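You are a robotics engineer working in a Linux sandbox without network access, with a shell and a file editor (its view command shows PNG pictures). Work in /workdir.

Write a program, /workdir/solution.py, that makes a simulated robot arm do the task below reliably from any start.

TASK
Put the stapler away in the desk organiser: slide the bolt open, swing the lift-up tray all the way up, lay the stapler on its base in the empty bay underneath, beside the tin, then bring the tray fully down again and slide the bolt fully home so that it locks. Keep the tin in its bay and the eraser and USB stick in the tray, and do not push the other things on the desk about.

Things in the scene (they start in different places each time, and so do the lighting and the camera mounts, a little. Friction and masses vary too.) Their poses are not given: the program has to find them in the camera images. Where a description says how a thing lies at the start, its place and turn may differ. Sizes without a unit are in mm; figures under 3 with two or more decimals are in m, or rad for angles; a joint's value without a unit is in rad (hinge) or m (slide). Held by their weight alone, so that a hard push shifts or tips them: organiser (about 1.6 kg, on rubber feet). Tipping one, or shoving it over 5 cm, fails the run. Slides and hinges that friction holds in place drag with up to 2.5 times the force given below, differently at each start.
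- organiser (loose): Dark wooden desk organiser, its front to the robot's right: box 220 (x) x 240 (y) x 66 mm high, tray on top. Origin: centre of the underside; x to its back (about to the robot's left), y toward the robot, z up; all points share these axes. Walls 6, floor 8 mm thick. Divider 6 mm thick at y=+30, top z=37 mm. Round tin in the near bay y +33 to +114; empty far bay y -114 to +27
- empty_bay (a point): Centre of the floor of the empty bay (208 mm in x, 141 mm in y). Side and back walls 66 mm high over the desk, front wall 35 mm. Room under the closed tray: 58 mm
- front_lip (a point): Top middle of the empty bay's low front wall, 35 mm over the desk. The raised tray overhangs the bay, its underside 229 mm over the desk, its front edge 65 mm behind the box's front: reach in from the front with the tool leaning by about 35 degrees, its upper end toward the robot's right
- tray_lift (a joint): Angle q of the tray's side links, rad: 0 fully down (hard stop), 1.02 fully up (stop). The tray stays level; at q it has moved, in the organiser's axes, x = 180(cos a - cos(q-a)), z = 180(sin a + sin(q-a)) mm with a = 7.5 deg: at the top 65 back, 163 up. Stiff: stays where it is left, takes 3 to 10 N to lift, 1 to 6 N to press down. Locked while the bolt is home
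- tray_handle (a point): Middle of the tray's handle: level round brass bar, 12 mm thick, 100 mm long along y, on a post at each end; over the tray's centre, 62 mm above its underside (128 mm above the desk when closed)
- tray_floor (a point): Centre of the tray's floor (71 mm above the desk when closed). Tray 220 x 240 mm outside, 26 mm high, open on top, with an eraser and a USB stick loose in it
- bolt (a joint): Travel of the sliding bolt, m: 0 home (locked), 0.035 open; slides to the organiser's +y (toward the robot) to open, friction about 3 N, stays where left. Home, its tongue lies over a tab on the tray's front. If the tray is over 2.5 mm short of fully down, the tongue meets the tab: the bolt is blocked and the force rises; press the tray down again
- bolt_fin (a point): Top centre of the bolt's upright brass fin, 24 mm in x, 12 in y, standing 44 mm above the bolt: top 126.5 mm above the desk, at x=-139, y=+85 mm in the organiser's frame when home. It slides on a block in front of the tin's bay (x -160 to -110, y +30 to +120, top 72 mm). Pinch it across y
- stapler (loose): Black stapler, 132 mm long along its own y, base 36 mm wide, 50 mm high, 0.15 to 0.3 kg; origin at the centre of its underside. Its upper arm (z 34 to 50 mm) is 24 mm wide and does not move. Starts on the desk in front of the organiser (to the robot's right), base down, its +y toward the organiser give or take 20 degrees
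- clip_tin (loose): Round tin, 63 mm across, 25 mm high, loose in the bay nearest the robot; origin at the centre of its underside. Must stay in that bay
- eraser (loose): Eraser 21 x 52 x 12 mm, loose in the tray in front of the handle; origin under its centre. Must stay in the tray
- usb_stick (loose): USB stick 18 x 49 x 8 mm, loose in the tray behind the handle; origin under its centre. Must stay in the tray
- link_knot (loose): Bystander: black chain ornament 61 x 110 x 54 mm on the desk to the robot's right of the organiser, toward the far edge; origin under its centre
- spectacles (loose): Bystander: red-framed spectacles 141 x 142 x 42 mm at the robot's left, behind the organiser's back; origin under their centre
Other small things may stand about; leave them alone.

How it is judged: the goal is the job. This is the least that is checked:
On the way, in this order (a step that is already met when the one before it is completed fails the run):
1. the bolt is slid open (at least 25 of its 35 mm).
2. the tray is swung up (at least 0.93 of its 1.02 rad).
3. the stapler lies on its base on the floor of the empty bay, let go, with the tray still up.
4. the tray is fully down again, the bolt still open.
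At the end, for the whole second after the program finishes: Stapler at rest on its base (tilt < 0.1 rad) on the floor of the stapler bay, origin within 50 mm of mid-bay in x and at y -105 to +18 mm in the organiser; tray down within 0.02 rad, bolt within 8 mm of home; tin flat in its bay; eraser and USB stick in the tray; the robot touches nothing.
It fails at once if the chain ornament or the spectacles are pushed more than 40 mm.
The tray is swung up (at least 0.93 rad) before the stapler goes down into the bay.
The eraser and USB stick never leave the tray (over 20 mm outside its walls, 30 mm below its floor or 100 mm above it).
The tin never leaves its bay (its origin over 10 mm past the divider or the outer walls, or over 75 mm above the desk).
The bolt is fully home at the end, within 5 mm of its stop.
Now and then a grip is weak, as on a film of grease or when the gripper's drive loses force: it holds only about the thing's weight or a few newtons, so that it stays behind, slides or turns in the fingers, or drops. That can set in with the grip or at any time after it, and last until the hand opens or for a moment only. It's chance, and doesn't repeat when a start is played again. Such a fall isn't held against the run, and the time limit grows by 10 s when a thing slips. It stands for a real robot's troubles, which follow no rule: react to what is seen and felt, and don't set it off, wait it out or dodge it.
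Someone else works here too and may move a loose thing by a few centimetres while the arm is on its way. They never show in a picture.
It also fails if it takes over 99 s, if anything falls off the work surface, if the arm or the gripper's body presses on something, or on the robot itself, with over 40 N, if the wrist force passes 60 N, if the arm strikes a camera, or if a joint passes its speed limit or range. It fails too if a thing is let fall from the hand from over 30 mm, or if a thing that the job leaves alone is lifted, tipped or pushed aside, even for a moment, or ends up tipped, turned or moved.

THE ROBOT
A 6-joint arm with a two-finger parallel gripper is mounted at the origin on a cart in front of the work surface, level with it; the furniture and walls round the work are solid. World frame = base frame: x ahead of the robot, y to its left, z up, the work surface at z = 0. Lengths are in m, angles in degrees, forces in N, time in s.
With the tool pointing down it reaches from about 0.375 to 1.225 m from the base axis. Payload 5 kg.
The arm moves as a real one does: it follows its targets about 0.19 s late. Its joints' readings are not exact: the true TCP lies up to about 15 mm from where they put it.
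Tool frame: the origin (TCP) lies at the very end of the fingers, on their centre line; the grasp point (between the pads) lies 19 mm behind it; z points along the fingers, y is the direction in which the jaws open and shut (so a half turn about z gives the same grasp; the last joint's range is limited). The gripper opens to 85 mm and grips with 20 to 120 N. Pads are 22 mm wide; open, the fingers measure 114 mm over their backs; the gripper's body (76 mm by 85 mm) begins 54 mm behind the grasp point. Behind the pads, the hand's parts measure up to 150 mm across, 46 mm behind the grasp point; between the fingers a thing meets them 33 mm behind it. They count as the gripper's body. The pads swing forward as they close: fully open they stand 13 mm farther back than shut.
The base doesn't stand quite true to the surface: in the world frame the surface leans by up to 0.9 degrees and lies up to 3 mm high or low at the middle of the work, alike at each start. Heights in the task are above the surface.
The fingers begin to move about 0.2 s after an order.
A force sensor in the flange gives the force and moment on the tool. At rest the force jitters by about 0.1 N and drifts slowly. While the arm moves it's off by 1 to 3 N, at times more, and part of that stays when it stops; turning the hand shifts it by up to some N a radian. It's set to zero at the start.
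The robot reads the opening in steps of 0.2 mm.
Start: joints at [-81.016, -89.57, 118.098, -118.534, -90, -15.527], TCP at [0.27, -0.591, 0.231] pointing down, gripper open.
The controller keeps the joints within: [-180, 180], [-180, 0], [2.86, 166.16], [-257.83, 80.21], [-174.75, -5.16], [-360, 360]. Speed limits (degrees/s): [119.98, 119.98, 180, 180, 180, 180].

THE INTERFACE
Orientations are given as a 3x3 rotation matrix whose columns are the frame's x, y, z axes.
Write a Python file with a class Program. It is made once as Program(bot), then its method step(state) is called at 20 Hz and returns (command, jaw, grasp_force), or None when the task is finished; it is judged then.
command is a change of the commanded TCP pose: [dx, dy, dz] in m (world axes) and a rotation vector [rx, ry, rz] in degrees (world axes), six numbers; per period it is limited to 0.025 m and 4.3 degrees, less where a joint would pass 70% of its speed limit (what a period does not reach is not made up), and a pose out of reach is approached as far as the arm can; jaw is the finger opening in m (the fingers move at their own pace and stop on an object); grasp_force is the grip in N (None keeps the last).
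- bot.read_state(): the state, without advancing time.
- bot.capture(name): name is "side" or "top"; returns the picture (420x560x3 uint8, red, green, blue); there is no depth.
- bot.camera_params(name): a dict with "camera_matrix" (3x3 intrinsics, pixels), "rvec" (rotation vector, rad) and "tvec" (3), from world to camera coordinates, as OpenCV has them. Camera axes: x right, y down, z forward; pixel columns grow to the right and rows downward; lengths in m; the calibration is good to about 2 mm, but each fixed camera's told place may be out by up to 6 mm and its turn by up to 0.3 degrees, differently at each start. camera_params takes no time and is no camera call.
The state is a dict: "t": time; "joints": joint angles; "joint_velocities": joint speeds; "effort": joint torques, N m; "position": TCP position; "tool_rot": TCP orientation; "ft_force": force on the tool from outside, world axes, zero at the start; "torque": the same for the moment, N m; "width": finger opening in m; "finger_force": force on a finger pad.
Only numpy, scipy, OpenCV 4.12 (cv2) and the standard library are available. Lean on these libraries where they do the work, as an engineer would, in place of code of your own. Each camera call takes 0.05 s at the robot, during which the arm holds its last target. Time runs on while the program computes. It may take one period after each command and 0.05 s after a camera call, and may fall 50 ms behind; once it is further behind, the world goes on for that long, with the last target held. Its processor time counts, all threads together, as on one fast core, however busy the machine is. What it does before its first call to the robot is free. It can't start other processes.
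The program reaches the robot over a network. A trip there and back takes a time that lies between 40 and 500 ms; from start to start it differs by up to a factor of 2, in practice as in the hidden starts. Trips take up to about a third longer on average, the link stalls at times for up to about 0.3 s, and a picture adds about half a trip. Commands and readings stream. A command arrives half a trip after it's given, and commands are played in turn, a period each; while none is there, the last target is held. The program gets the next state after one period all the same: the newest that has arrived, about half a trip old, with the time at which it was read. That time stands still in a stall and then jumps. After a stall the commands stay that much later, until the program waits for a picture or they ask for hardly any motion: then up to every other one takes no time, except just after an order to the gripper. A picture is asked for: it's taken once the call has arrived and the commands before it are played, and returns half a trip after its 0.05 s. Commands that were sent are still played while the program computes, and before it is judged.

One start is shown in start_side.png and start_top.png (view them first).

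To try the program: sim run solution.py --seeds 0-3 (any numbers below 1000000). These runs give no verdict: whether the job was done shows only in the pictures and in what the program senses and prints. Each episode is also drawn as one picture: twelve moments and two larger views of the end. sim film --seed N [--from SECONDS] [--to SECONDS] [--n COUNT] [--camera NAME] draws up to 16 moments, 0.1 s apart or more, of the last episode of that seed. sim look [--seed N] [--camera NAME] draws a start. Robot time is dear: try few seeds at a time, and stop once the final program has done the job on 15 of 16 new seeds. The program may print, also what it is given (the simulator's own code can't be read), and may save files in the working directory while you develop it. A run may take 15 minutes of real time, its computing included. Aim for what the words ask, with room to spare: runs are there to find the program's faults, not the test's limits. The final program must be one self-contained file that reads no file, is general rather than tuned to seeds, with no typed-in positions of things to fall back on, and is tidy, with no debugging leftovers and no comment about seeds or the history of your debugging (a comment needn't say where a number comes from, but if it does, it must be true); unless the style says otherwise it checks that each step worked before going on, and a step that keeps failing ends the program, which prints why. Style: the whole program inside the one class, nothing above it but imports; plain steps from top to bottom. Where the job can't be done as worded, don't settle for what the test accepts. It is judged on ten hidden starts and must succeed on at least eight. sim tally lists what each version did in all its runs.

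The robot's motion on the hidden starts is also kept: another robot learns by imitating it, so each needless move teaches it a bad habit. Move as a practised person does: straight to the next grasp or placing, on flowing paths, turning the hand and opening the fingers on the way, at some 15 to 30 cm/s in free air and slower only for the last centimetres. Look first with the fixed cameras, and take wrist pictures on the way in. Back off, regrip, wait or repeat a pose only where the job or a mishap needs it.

View /workdir/start_side.png

View /workdir/start_top.png

```bash
cd /workdir; ls -la; sim --help; sim run --help; sim look --help; sim film --help; nproc; python3 -c "import cv2,scipy,numpy;print(cv2.__version__,scipy.__version__,numpy.__version__)"; pip list 2>/dev/null
```

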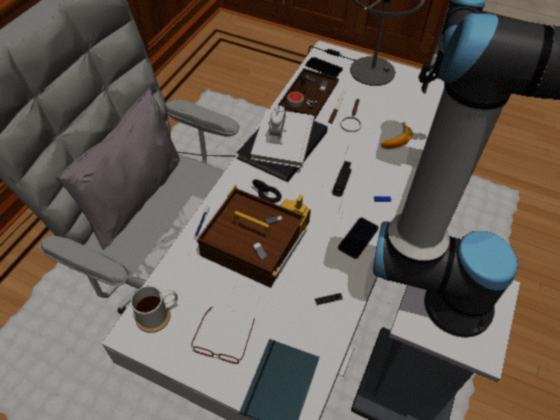

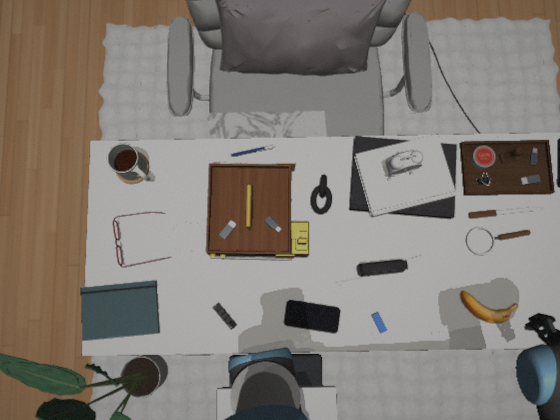

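```text
total 704
drwxr-xr-x  3 agent agent   4096 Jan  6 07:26 .
drwxr-xr-x 23 root  root    4096 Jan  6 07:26 ..
drwxr-xr-x  2 agent agent   4096 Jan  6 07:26 pics
-rw-r--r--  1 agent agent 375240 Jan  1  1970 start_side.png
-rw-r--r--  1 agent agent 327899 Jan  1  1970 start_top.png
usage: sim [-h] {run,look,film,tally} ...

positional arguments:
  {run,look,film,tally}

options:
  -h, --help            show this help message and exit
usage: sim run [-h] [--seeds SEEDS] [--film] program

positional arguments:
  program

options:
  -h, --help     show this help message and exit
  --seeds SEEDS
  --film
usage: sim look [-h] [--seed SEED] [--camera CAMERA]

options:
  -h, --help       show this help message and exit
  --seed SEED
  --camera CAMERA
usage: sim film [-h] [--seed SEED] [--from START] [--to STOP] [--n N]
                [--camera CAMERA]

options:
  -h, --help       show this help message and exit
  --seed SEED
  --from START
  --to STOP
  --n N
  --camera CAMERA
4
4.12.0 1.16.1 2.3.5
```

```bash
cd /workdir; ls pics; for s in 0 1 2 3; do sim look --seed $s; done; ls -la pics; sim tally; python3 -c "
import cv2
a=cv2.imread('start_top.png');print(a.shape)
cv2.imwrite('pics/t.png',cv2.resize(a[130:320,180:440],None,fx=5,fy=5,interpolation=cv2.INTER_CUBIC))
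a=cv2.imread('start_side.png')
cv2.imwrite('pics/s.png',cv2.resize(a[130:310,170:410],None,fx=5,fy=5,interpolation=cv2.INTER_CUBIC))
"
```

View /workdir/pics/t.png

View /workdir/pics/s.png

```text
picture: /workdir/pics/look_1.png
picture: /workdir/pics/look_2.png
picture: /workdir/pics/look_3.png
picture: /workdir/pics/look_4.png
total 1480
drwxr-xr-x 2 agent agent   4096 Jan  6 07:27 .
drwxr-xr-x 3 agent agent   4096 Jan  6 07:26 ..
-rw-r--r-- 1 agent agent 371547 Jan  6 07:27 look_1.png
-rw-r--r-- 1 agent agent 371936 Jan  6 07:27 look_2.png
-rw-r--r-- 1 agent agent 377836 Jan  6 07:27 look_3.png
-rw-r--r-- 1 agent agent 376925 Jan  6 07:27 look_4.png
no runs yet
(420, 560, 3)
```

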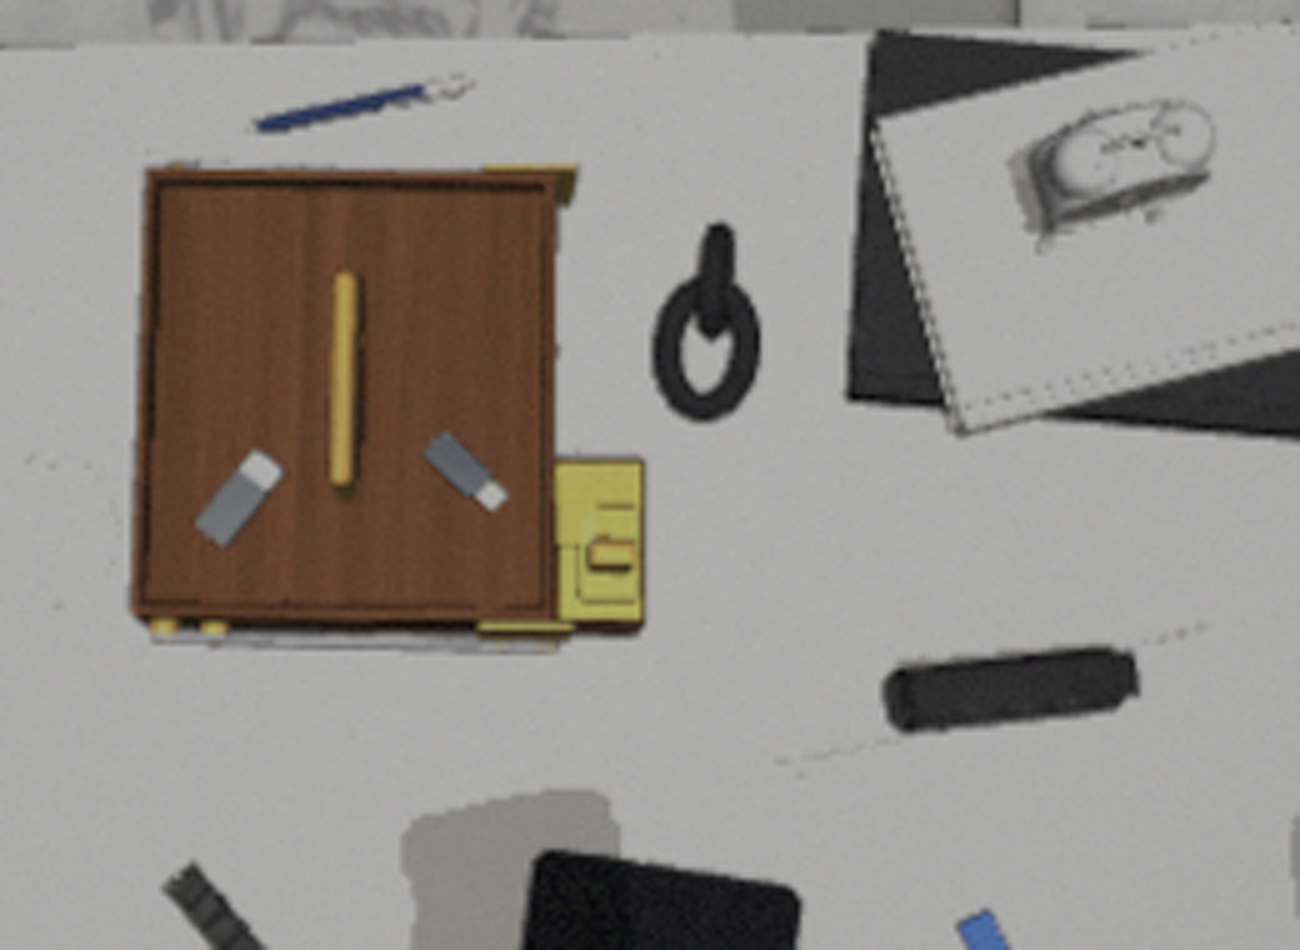

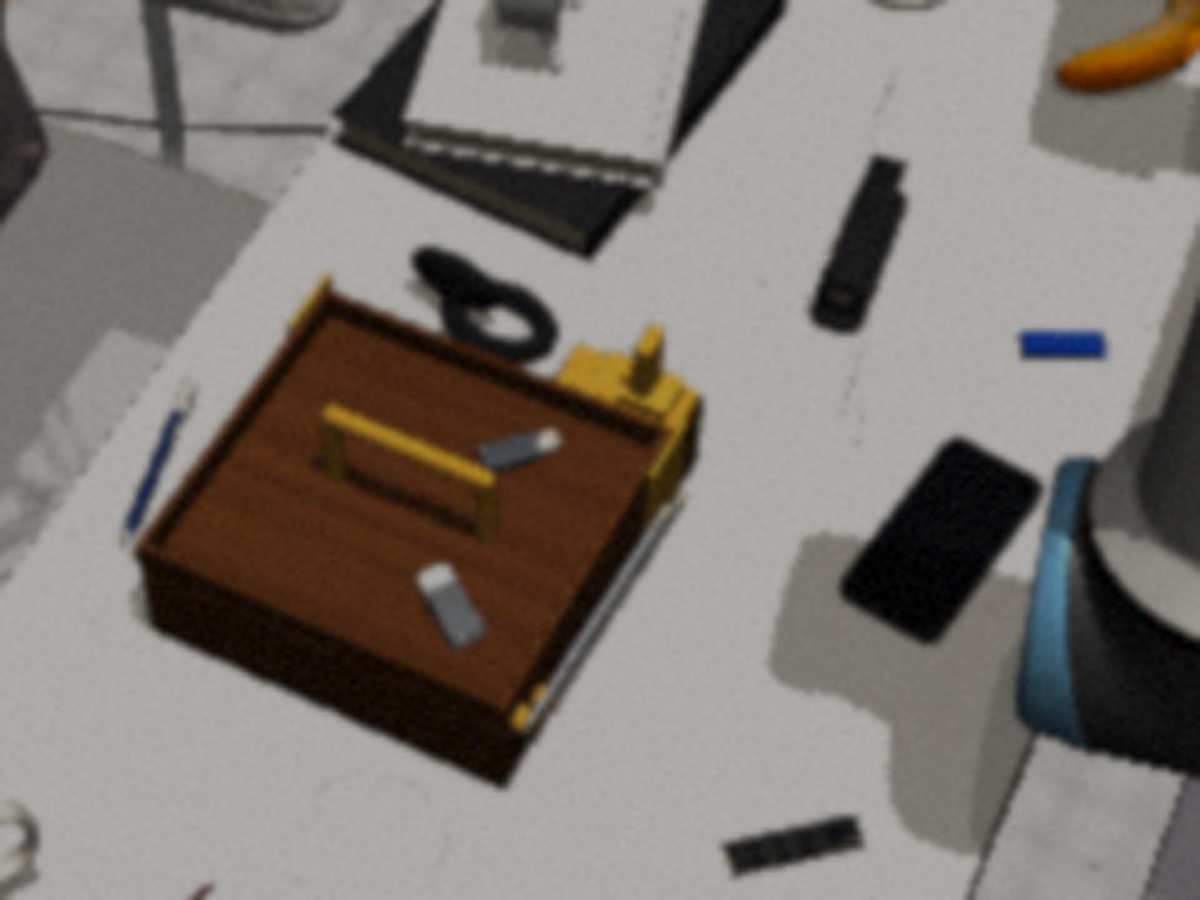

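```bash
cd /workdir; for s in 0 1 2 3 4 5 6 7; do sim look --seed $s --camera top; done; sim look --seed 0 --camera wrist; python3 -c "
import cv2,glob
for f in sorted(glob.glob('pics/look*')): print(f,cv2.imread(f).shape)"
```

View /workdir/pics/look_1.png

```text
picture: /workdir/pics/look_5.png
picture: /workdir/pics/look_6.png
picture: /workdir/pics/look_7.png
picture: /workdir/pics/look_8.png
picture: /workdir/pics/look_9.png
picture: /workdir/pics/look_10.png
picture: /workdir/pics/look_11.png
picture: /workdir/pics/look_12.png
pics/look_1.png (420, 560, 3)
pics/look_10.png (420, 560, 3)
pics/look_11.png (420, 560, 3)
pics/look_12.png (420, 560, 3)
pics/look_2.png (420, 560, 3)
pics/look_3.png (420, 560, 3)
pics/look_4.png (420, 560, 3)
pics/look_5.png (420, 560, 3)
pics/look_6.png (420, 560, 3)
pics/look_7.png (420, 560, 3)
pics/look_8.png (420, 560, 3)
pics/look_9.png (420, 560, 3)
refused: cameras: side, top
```

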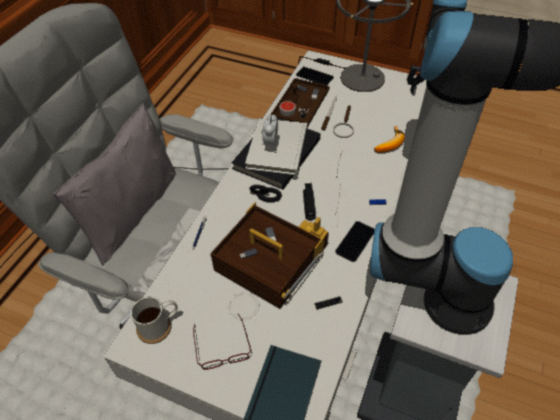

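```bash
cd /workdir; python3 -c "
import cv2,numpy as np
ims=[cv2.resize(cv2.imread(f'pics/look_{i}.png')[120:370,150:480],None,fx=1.5,fy=1.5,interpolation=cv2.INTER_CUBIC) for i in range(5,13)]
ims.append(ims[0]*0)
cv2.imwrite('pics/t.png',np.vstack([np.hstack(ims[i:i+3]) for i in (0,3,6)]))
"; ls; sim tally
```

View /workdir/pics/t.png

```text
pics
start_side.png
start_top.png
no runs yet
```

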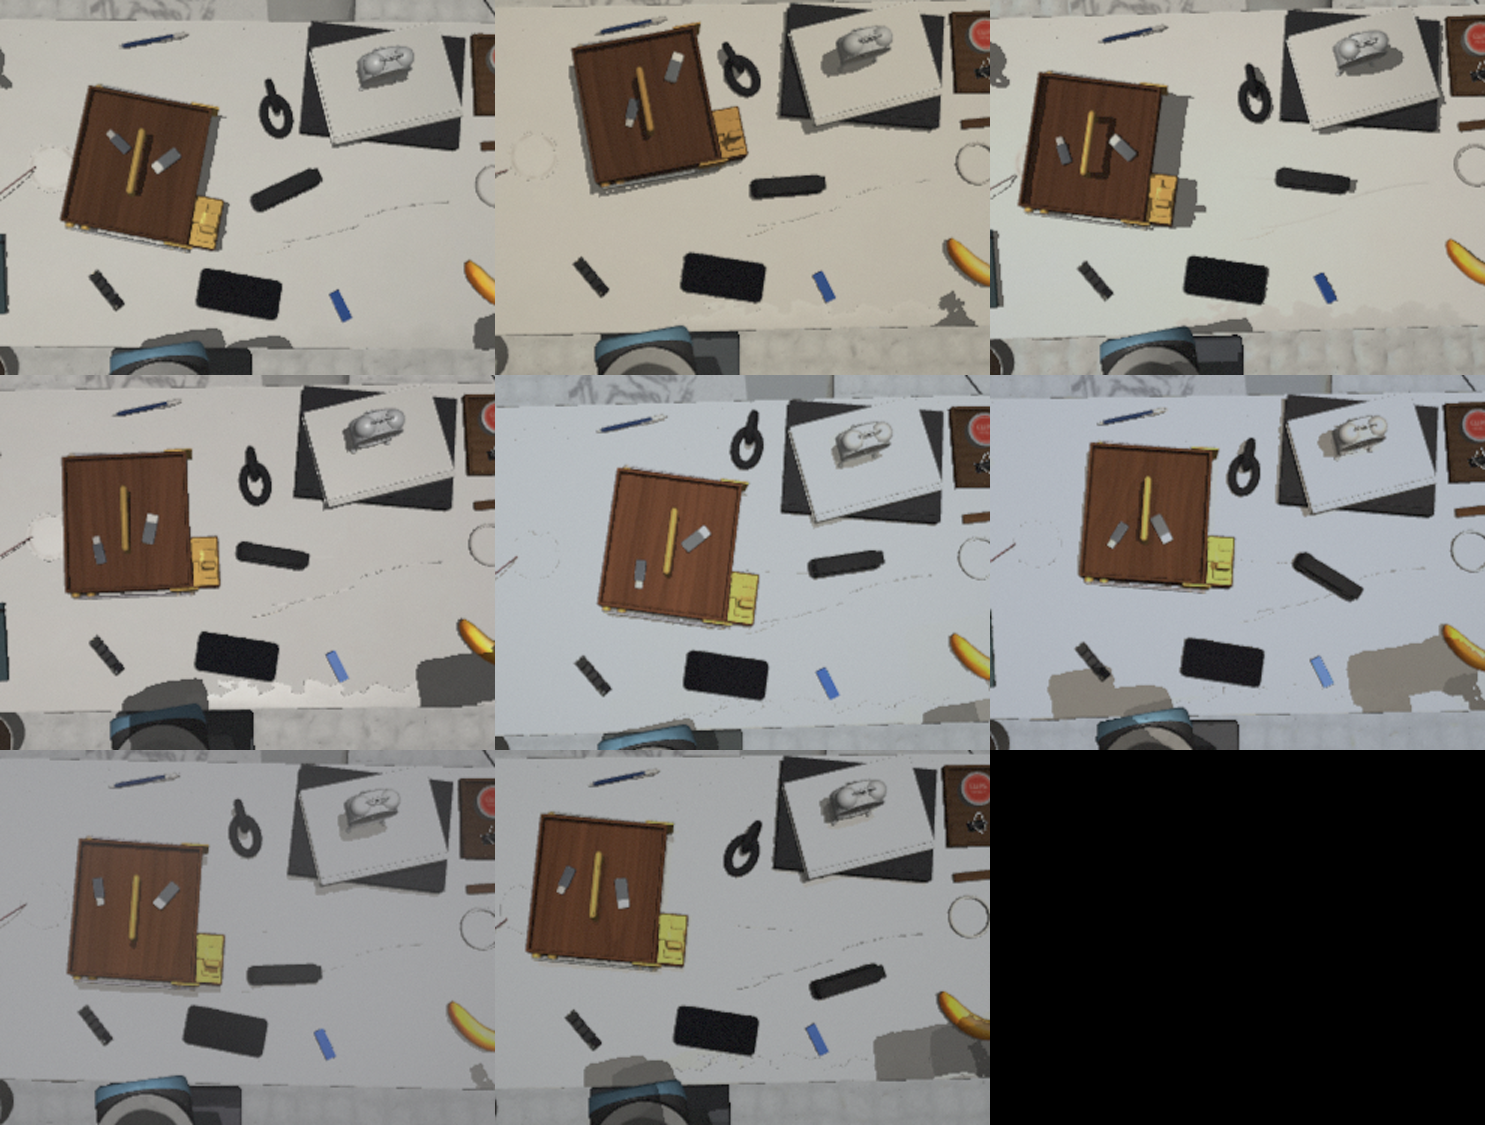

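```bash
cd /workdir; mkdir -p dev data; cat > dev/probe.py <<'E'
import numpy as np, pickle, os, time
class Program:
    def __init__(s, bot):
        s.bot=bot; s.n=0
    def step(s, st):
        if s.n==0:
            d={'state':st}
            for c in ('top','side'):
                d[c]=s.bot.capture(c); d[c+'_p']=s.bot.camera_params(c)
                print(c, s.bot.read_state()['t'], d[c+'_p'])
            print(st)
            pickle.dump(d,open('data/p_%d.pkl'%time.time_ns(),'wb'))
        s.n+=1
        if s.n>2: return None
        return [0]*6, 0.085, None
E
time sim run dev/probe.py --seeds 0-1; ls data pics
```

```text
seed 0: ran (1.72 s)
  peaks (forces smoothed over 0.04 s; joint_speed as a share of its limit): {'wrist_N': 0.05, 'joint_speed': 0.0}
  printed:
    top 0.1083 {'camera_matrix': array([[512.69740624,   0.        , 270.77260506],
           [  0.        , 512.69740624, 218.18139507],
           [  0.        ,   0.        ,   1.        ]]), 'rvec': array([ 2.14504439, -2.13937796,  0.16365815]), 'tvec': array([0.00208231, 0.59513702, 1.32546631])}
    side 0.2583 {'camera_matrix': array([[518.96869984,   0.        , 276.42690531],
           [  0.        , 518.96869984, 213.57065406],
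           [  0.        ,   0.        ,   1.        ]]), 'rvec': array([ 0.55962051, -2.77513729,  0.97550201]), 'tvec': array([0.51148021, 0.24772131, 1.47333756])}
    {'t': 0.0, 'joints': array([ -81.01664819,  -89.57071281,  118.09885624, -118.53335516,
            -90.00021263,  -15.52825466]), 'joint_velocities': array([ 0.03010963, -0.01014464, -0.04922072, -0.01043048, -0.02964471,
           -0.00581225]), 'effort': array([-2.92051967e-01, -4.26318725e+01, -4.11327244e+01, -4.08306513e+00,
           -1.50646835e-02,  2.22863977e-03]), 'position': array([ 0.26965819, -0.59143818,  0.23133961]), 'tool_rot': array([[ 4.14877565e-01, -9.09877248e-01,  1.05379713e-05],
           [-9.09877243e-01, -4.14877565e-01, -9.04257640e-05],
           [ 8.66483132e-05,  2.79273606e-05, -9.99999996e-01]]), 'ft_force': array([0., 0., 0.]), 'torque': array([-8.32900553e-05, -1.17191769e-03,  7.08905197e-04]), 'finger_force': 0.0, 'width': 0.08533}
seed 1: ran (1.86 s)
  peaks (forces smoothed over 0.04 s; joint_speed as a share of its limit): {'wrist_N': 0.05, 'joint_speed': 0.0}
  printed:
    top 0.15 {'camera_matrix': array([[512.69740624,   0.        , 270.77260506],
           [  0.        , 512.69740624, 218.18139507],
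           [  0.        ,   0.        ,   1.        ]]), 'rvec': array([ 2.1363808 , -2.17746914,  0.14196571]), 'tvec': array([-0.00306995,  0.56173635,  1.33521063])}
    side 0.35 {'camera_matrix': array([[518.96869984,   0.        , 276.42690531],
           [  0.        , 518.96869984, 213.57065406],
           [  0.        ,   0.        ,   1.        ]]), 'rvec': array([ 0.53881714, -2.79446436,  0.96821385]), 'tvec': array([0.51053641, 0.24328252, 1.50005101])}
    {'t': 0.0, 'joints': array([ -81.01613824,  -89.57024547,  118.09814507, -118.53386276,
            -90.00006857,  -15.52690582]), 'joint_velocities': array([-0.00200931,  0.01249697, -0.0423703 ,  0.00696712,  0.05973225,
            0.03471447]), 'effort': array([-2.90785747e-01, -4.26395293e+01, -4.11298345e+01, -4.08219799e+00,
           -8.61230769e-03,  5.33053273e-03]), 'position': array([ 0.26966573, -0.59144551,  0.23134328]), 'tool_rot': array([[ 4.14864243e-01, -9.09883322e-01,  1.50701066e-05],
           [-9.09883316e-01, -4.14864243e-01, -1.02986968e-04],
           [ 9.99581730e-05,  2.90135720e-05, -9.99999995e-01]]), 'ft_force': array([0., 0., 0.]), 'torque': array([0.01358319, 0.00905494, 0.0051183 ]), 'finger_force': 0.0, 'width': 0.08533}
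seed 0 drawn, picture: /workdir/pics/film_2_0.png
seed 1 drawn, picture: /workdir/pics/film_2_1.png
2 run
data:
p_1799220695237227917.pkl
p_1799220695664864347.pkl

pics:
film_2_0.png
film_2_1.png
look_1.png
look_10.png
look_11.png
look_12.png
look_2.png
look_3.png
look_4.png
look_5.png
look_6.png
look_7.png
look_8.png
look_9.png
s.png
t.png

real	0m24.030s
user	0m0.051s
sys	0m0.001s
```

```bash
cd /workdir; sim run dev/probe.py --seeds 2-11 | grep -E "^seed.*ran"; python3 -c "
import pickle,glob,cv2,numpy as np
for f in sorted(glob.glob('data/p_*')):
    d=pickle.load(open(f,'rb'))
    for c in ('top','side'):
        p=d[c+'_p'];R=cv2.Rodrigues(p['rvec'])[0];print(c,(-R.T@p['tvec']).round(3),R[2].round(2),end=' ')
    print()
"
```

View /workdir/pics/film_2_0.png

```text
seed 2: ran (1.76 s)
seed 3: ran (1.75 s)
seed 4: ran (1.76 s)
seed 5: ran (1.77 s)
seed 6: ran (1.88 s)
seed 7: ran (1.82 s)
seed 8: ran (1.72 s)
seed 9: ran (1.72 s)
seed 10: ran (1.77 s)
seed 11: ran (1.79 s)
top [0.387 0.004 1.4  ] [ 0.15  0.   -0.99] side [0.165 0.867 1.31 ] [ 0.26 -0.57 -0.78] 
top [ 0.387 -0.007  1.396] [ 0.13 -0.   -0.99] side [0.183 0.872 1.333] [ 0.24 -0.57 -0.78] 
top [ 0.388 -0.015  1.42 ] [ 0.13  0.   -0.99] side [0.165 0.864 1.324] [ 0.27 -0.56 -0.79] 
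top [ 0.373 -0.015  1.425] [ 0.15  0.   -0.99] side [0.188 0.867 1.328] [ 0.26 -0.56 -0.79] 
top [ 0.363 -0.009  1.422] [ 0.16 -0.   -0.99] side [0.194 0.862 1.319] [ 0.24 -0.56 -0.79] 
top [ 0.389 -0.009  1.393] [ 0.15 -0.01 -0.99] side [0.172 0.873 1.333] [ 0.26 -0.57 -0.78] 
top [ 0.371 -0.028  1.423] [ 0.14  0.01 -0.99] side [0.168 0.862 1.334] [ 0.26 -0.55 -0.79] 
top [0.388 0.002 1.393] [ 0.13 -0.03 -0.99] side [0.167 0.848 1.304] [ 0.26 -0.57 -0.78] 
top [ 0.362 -0.002  1.414] [ 0.16 -0.01 -0.99] side [0.194 0.875 1.327] [ 0.25 -0.57 -0.78] 
top [ 0.361 -0.014  1.42 ] [ 0.16  0.02 -0.99] side [0.184 0.847 1.317] [ 0.26 -0.55 -0.79] 
top [ 0.376 -0.013  1.426] [ 0.14 -0.01 -0.99] side [0.18  0.887 1.309] [ 0.25 -0.57 -0.78] 
top [ 0.364 -0.01   1.394] [ 0.17  0.   -0.99] side [0.17  0.864 1.315] [ 0.27 -0.56 -0.78]
```

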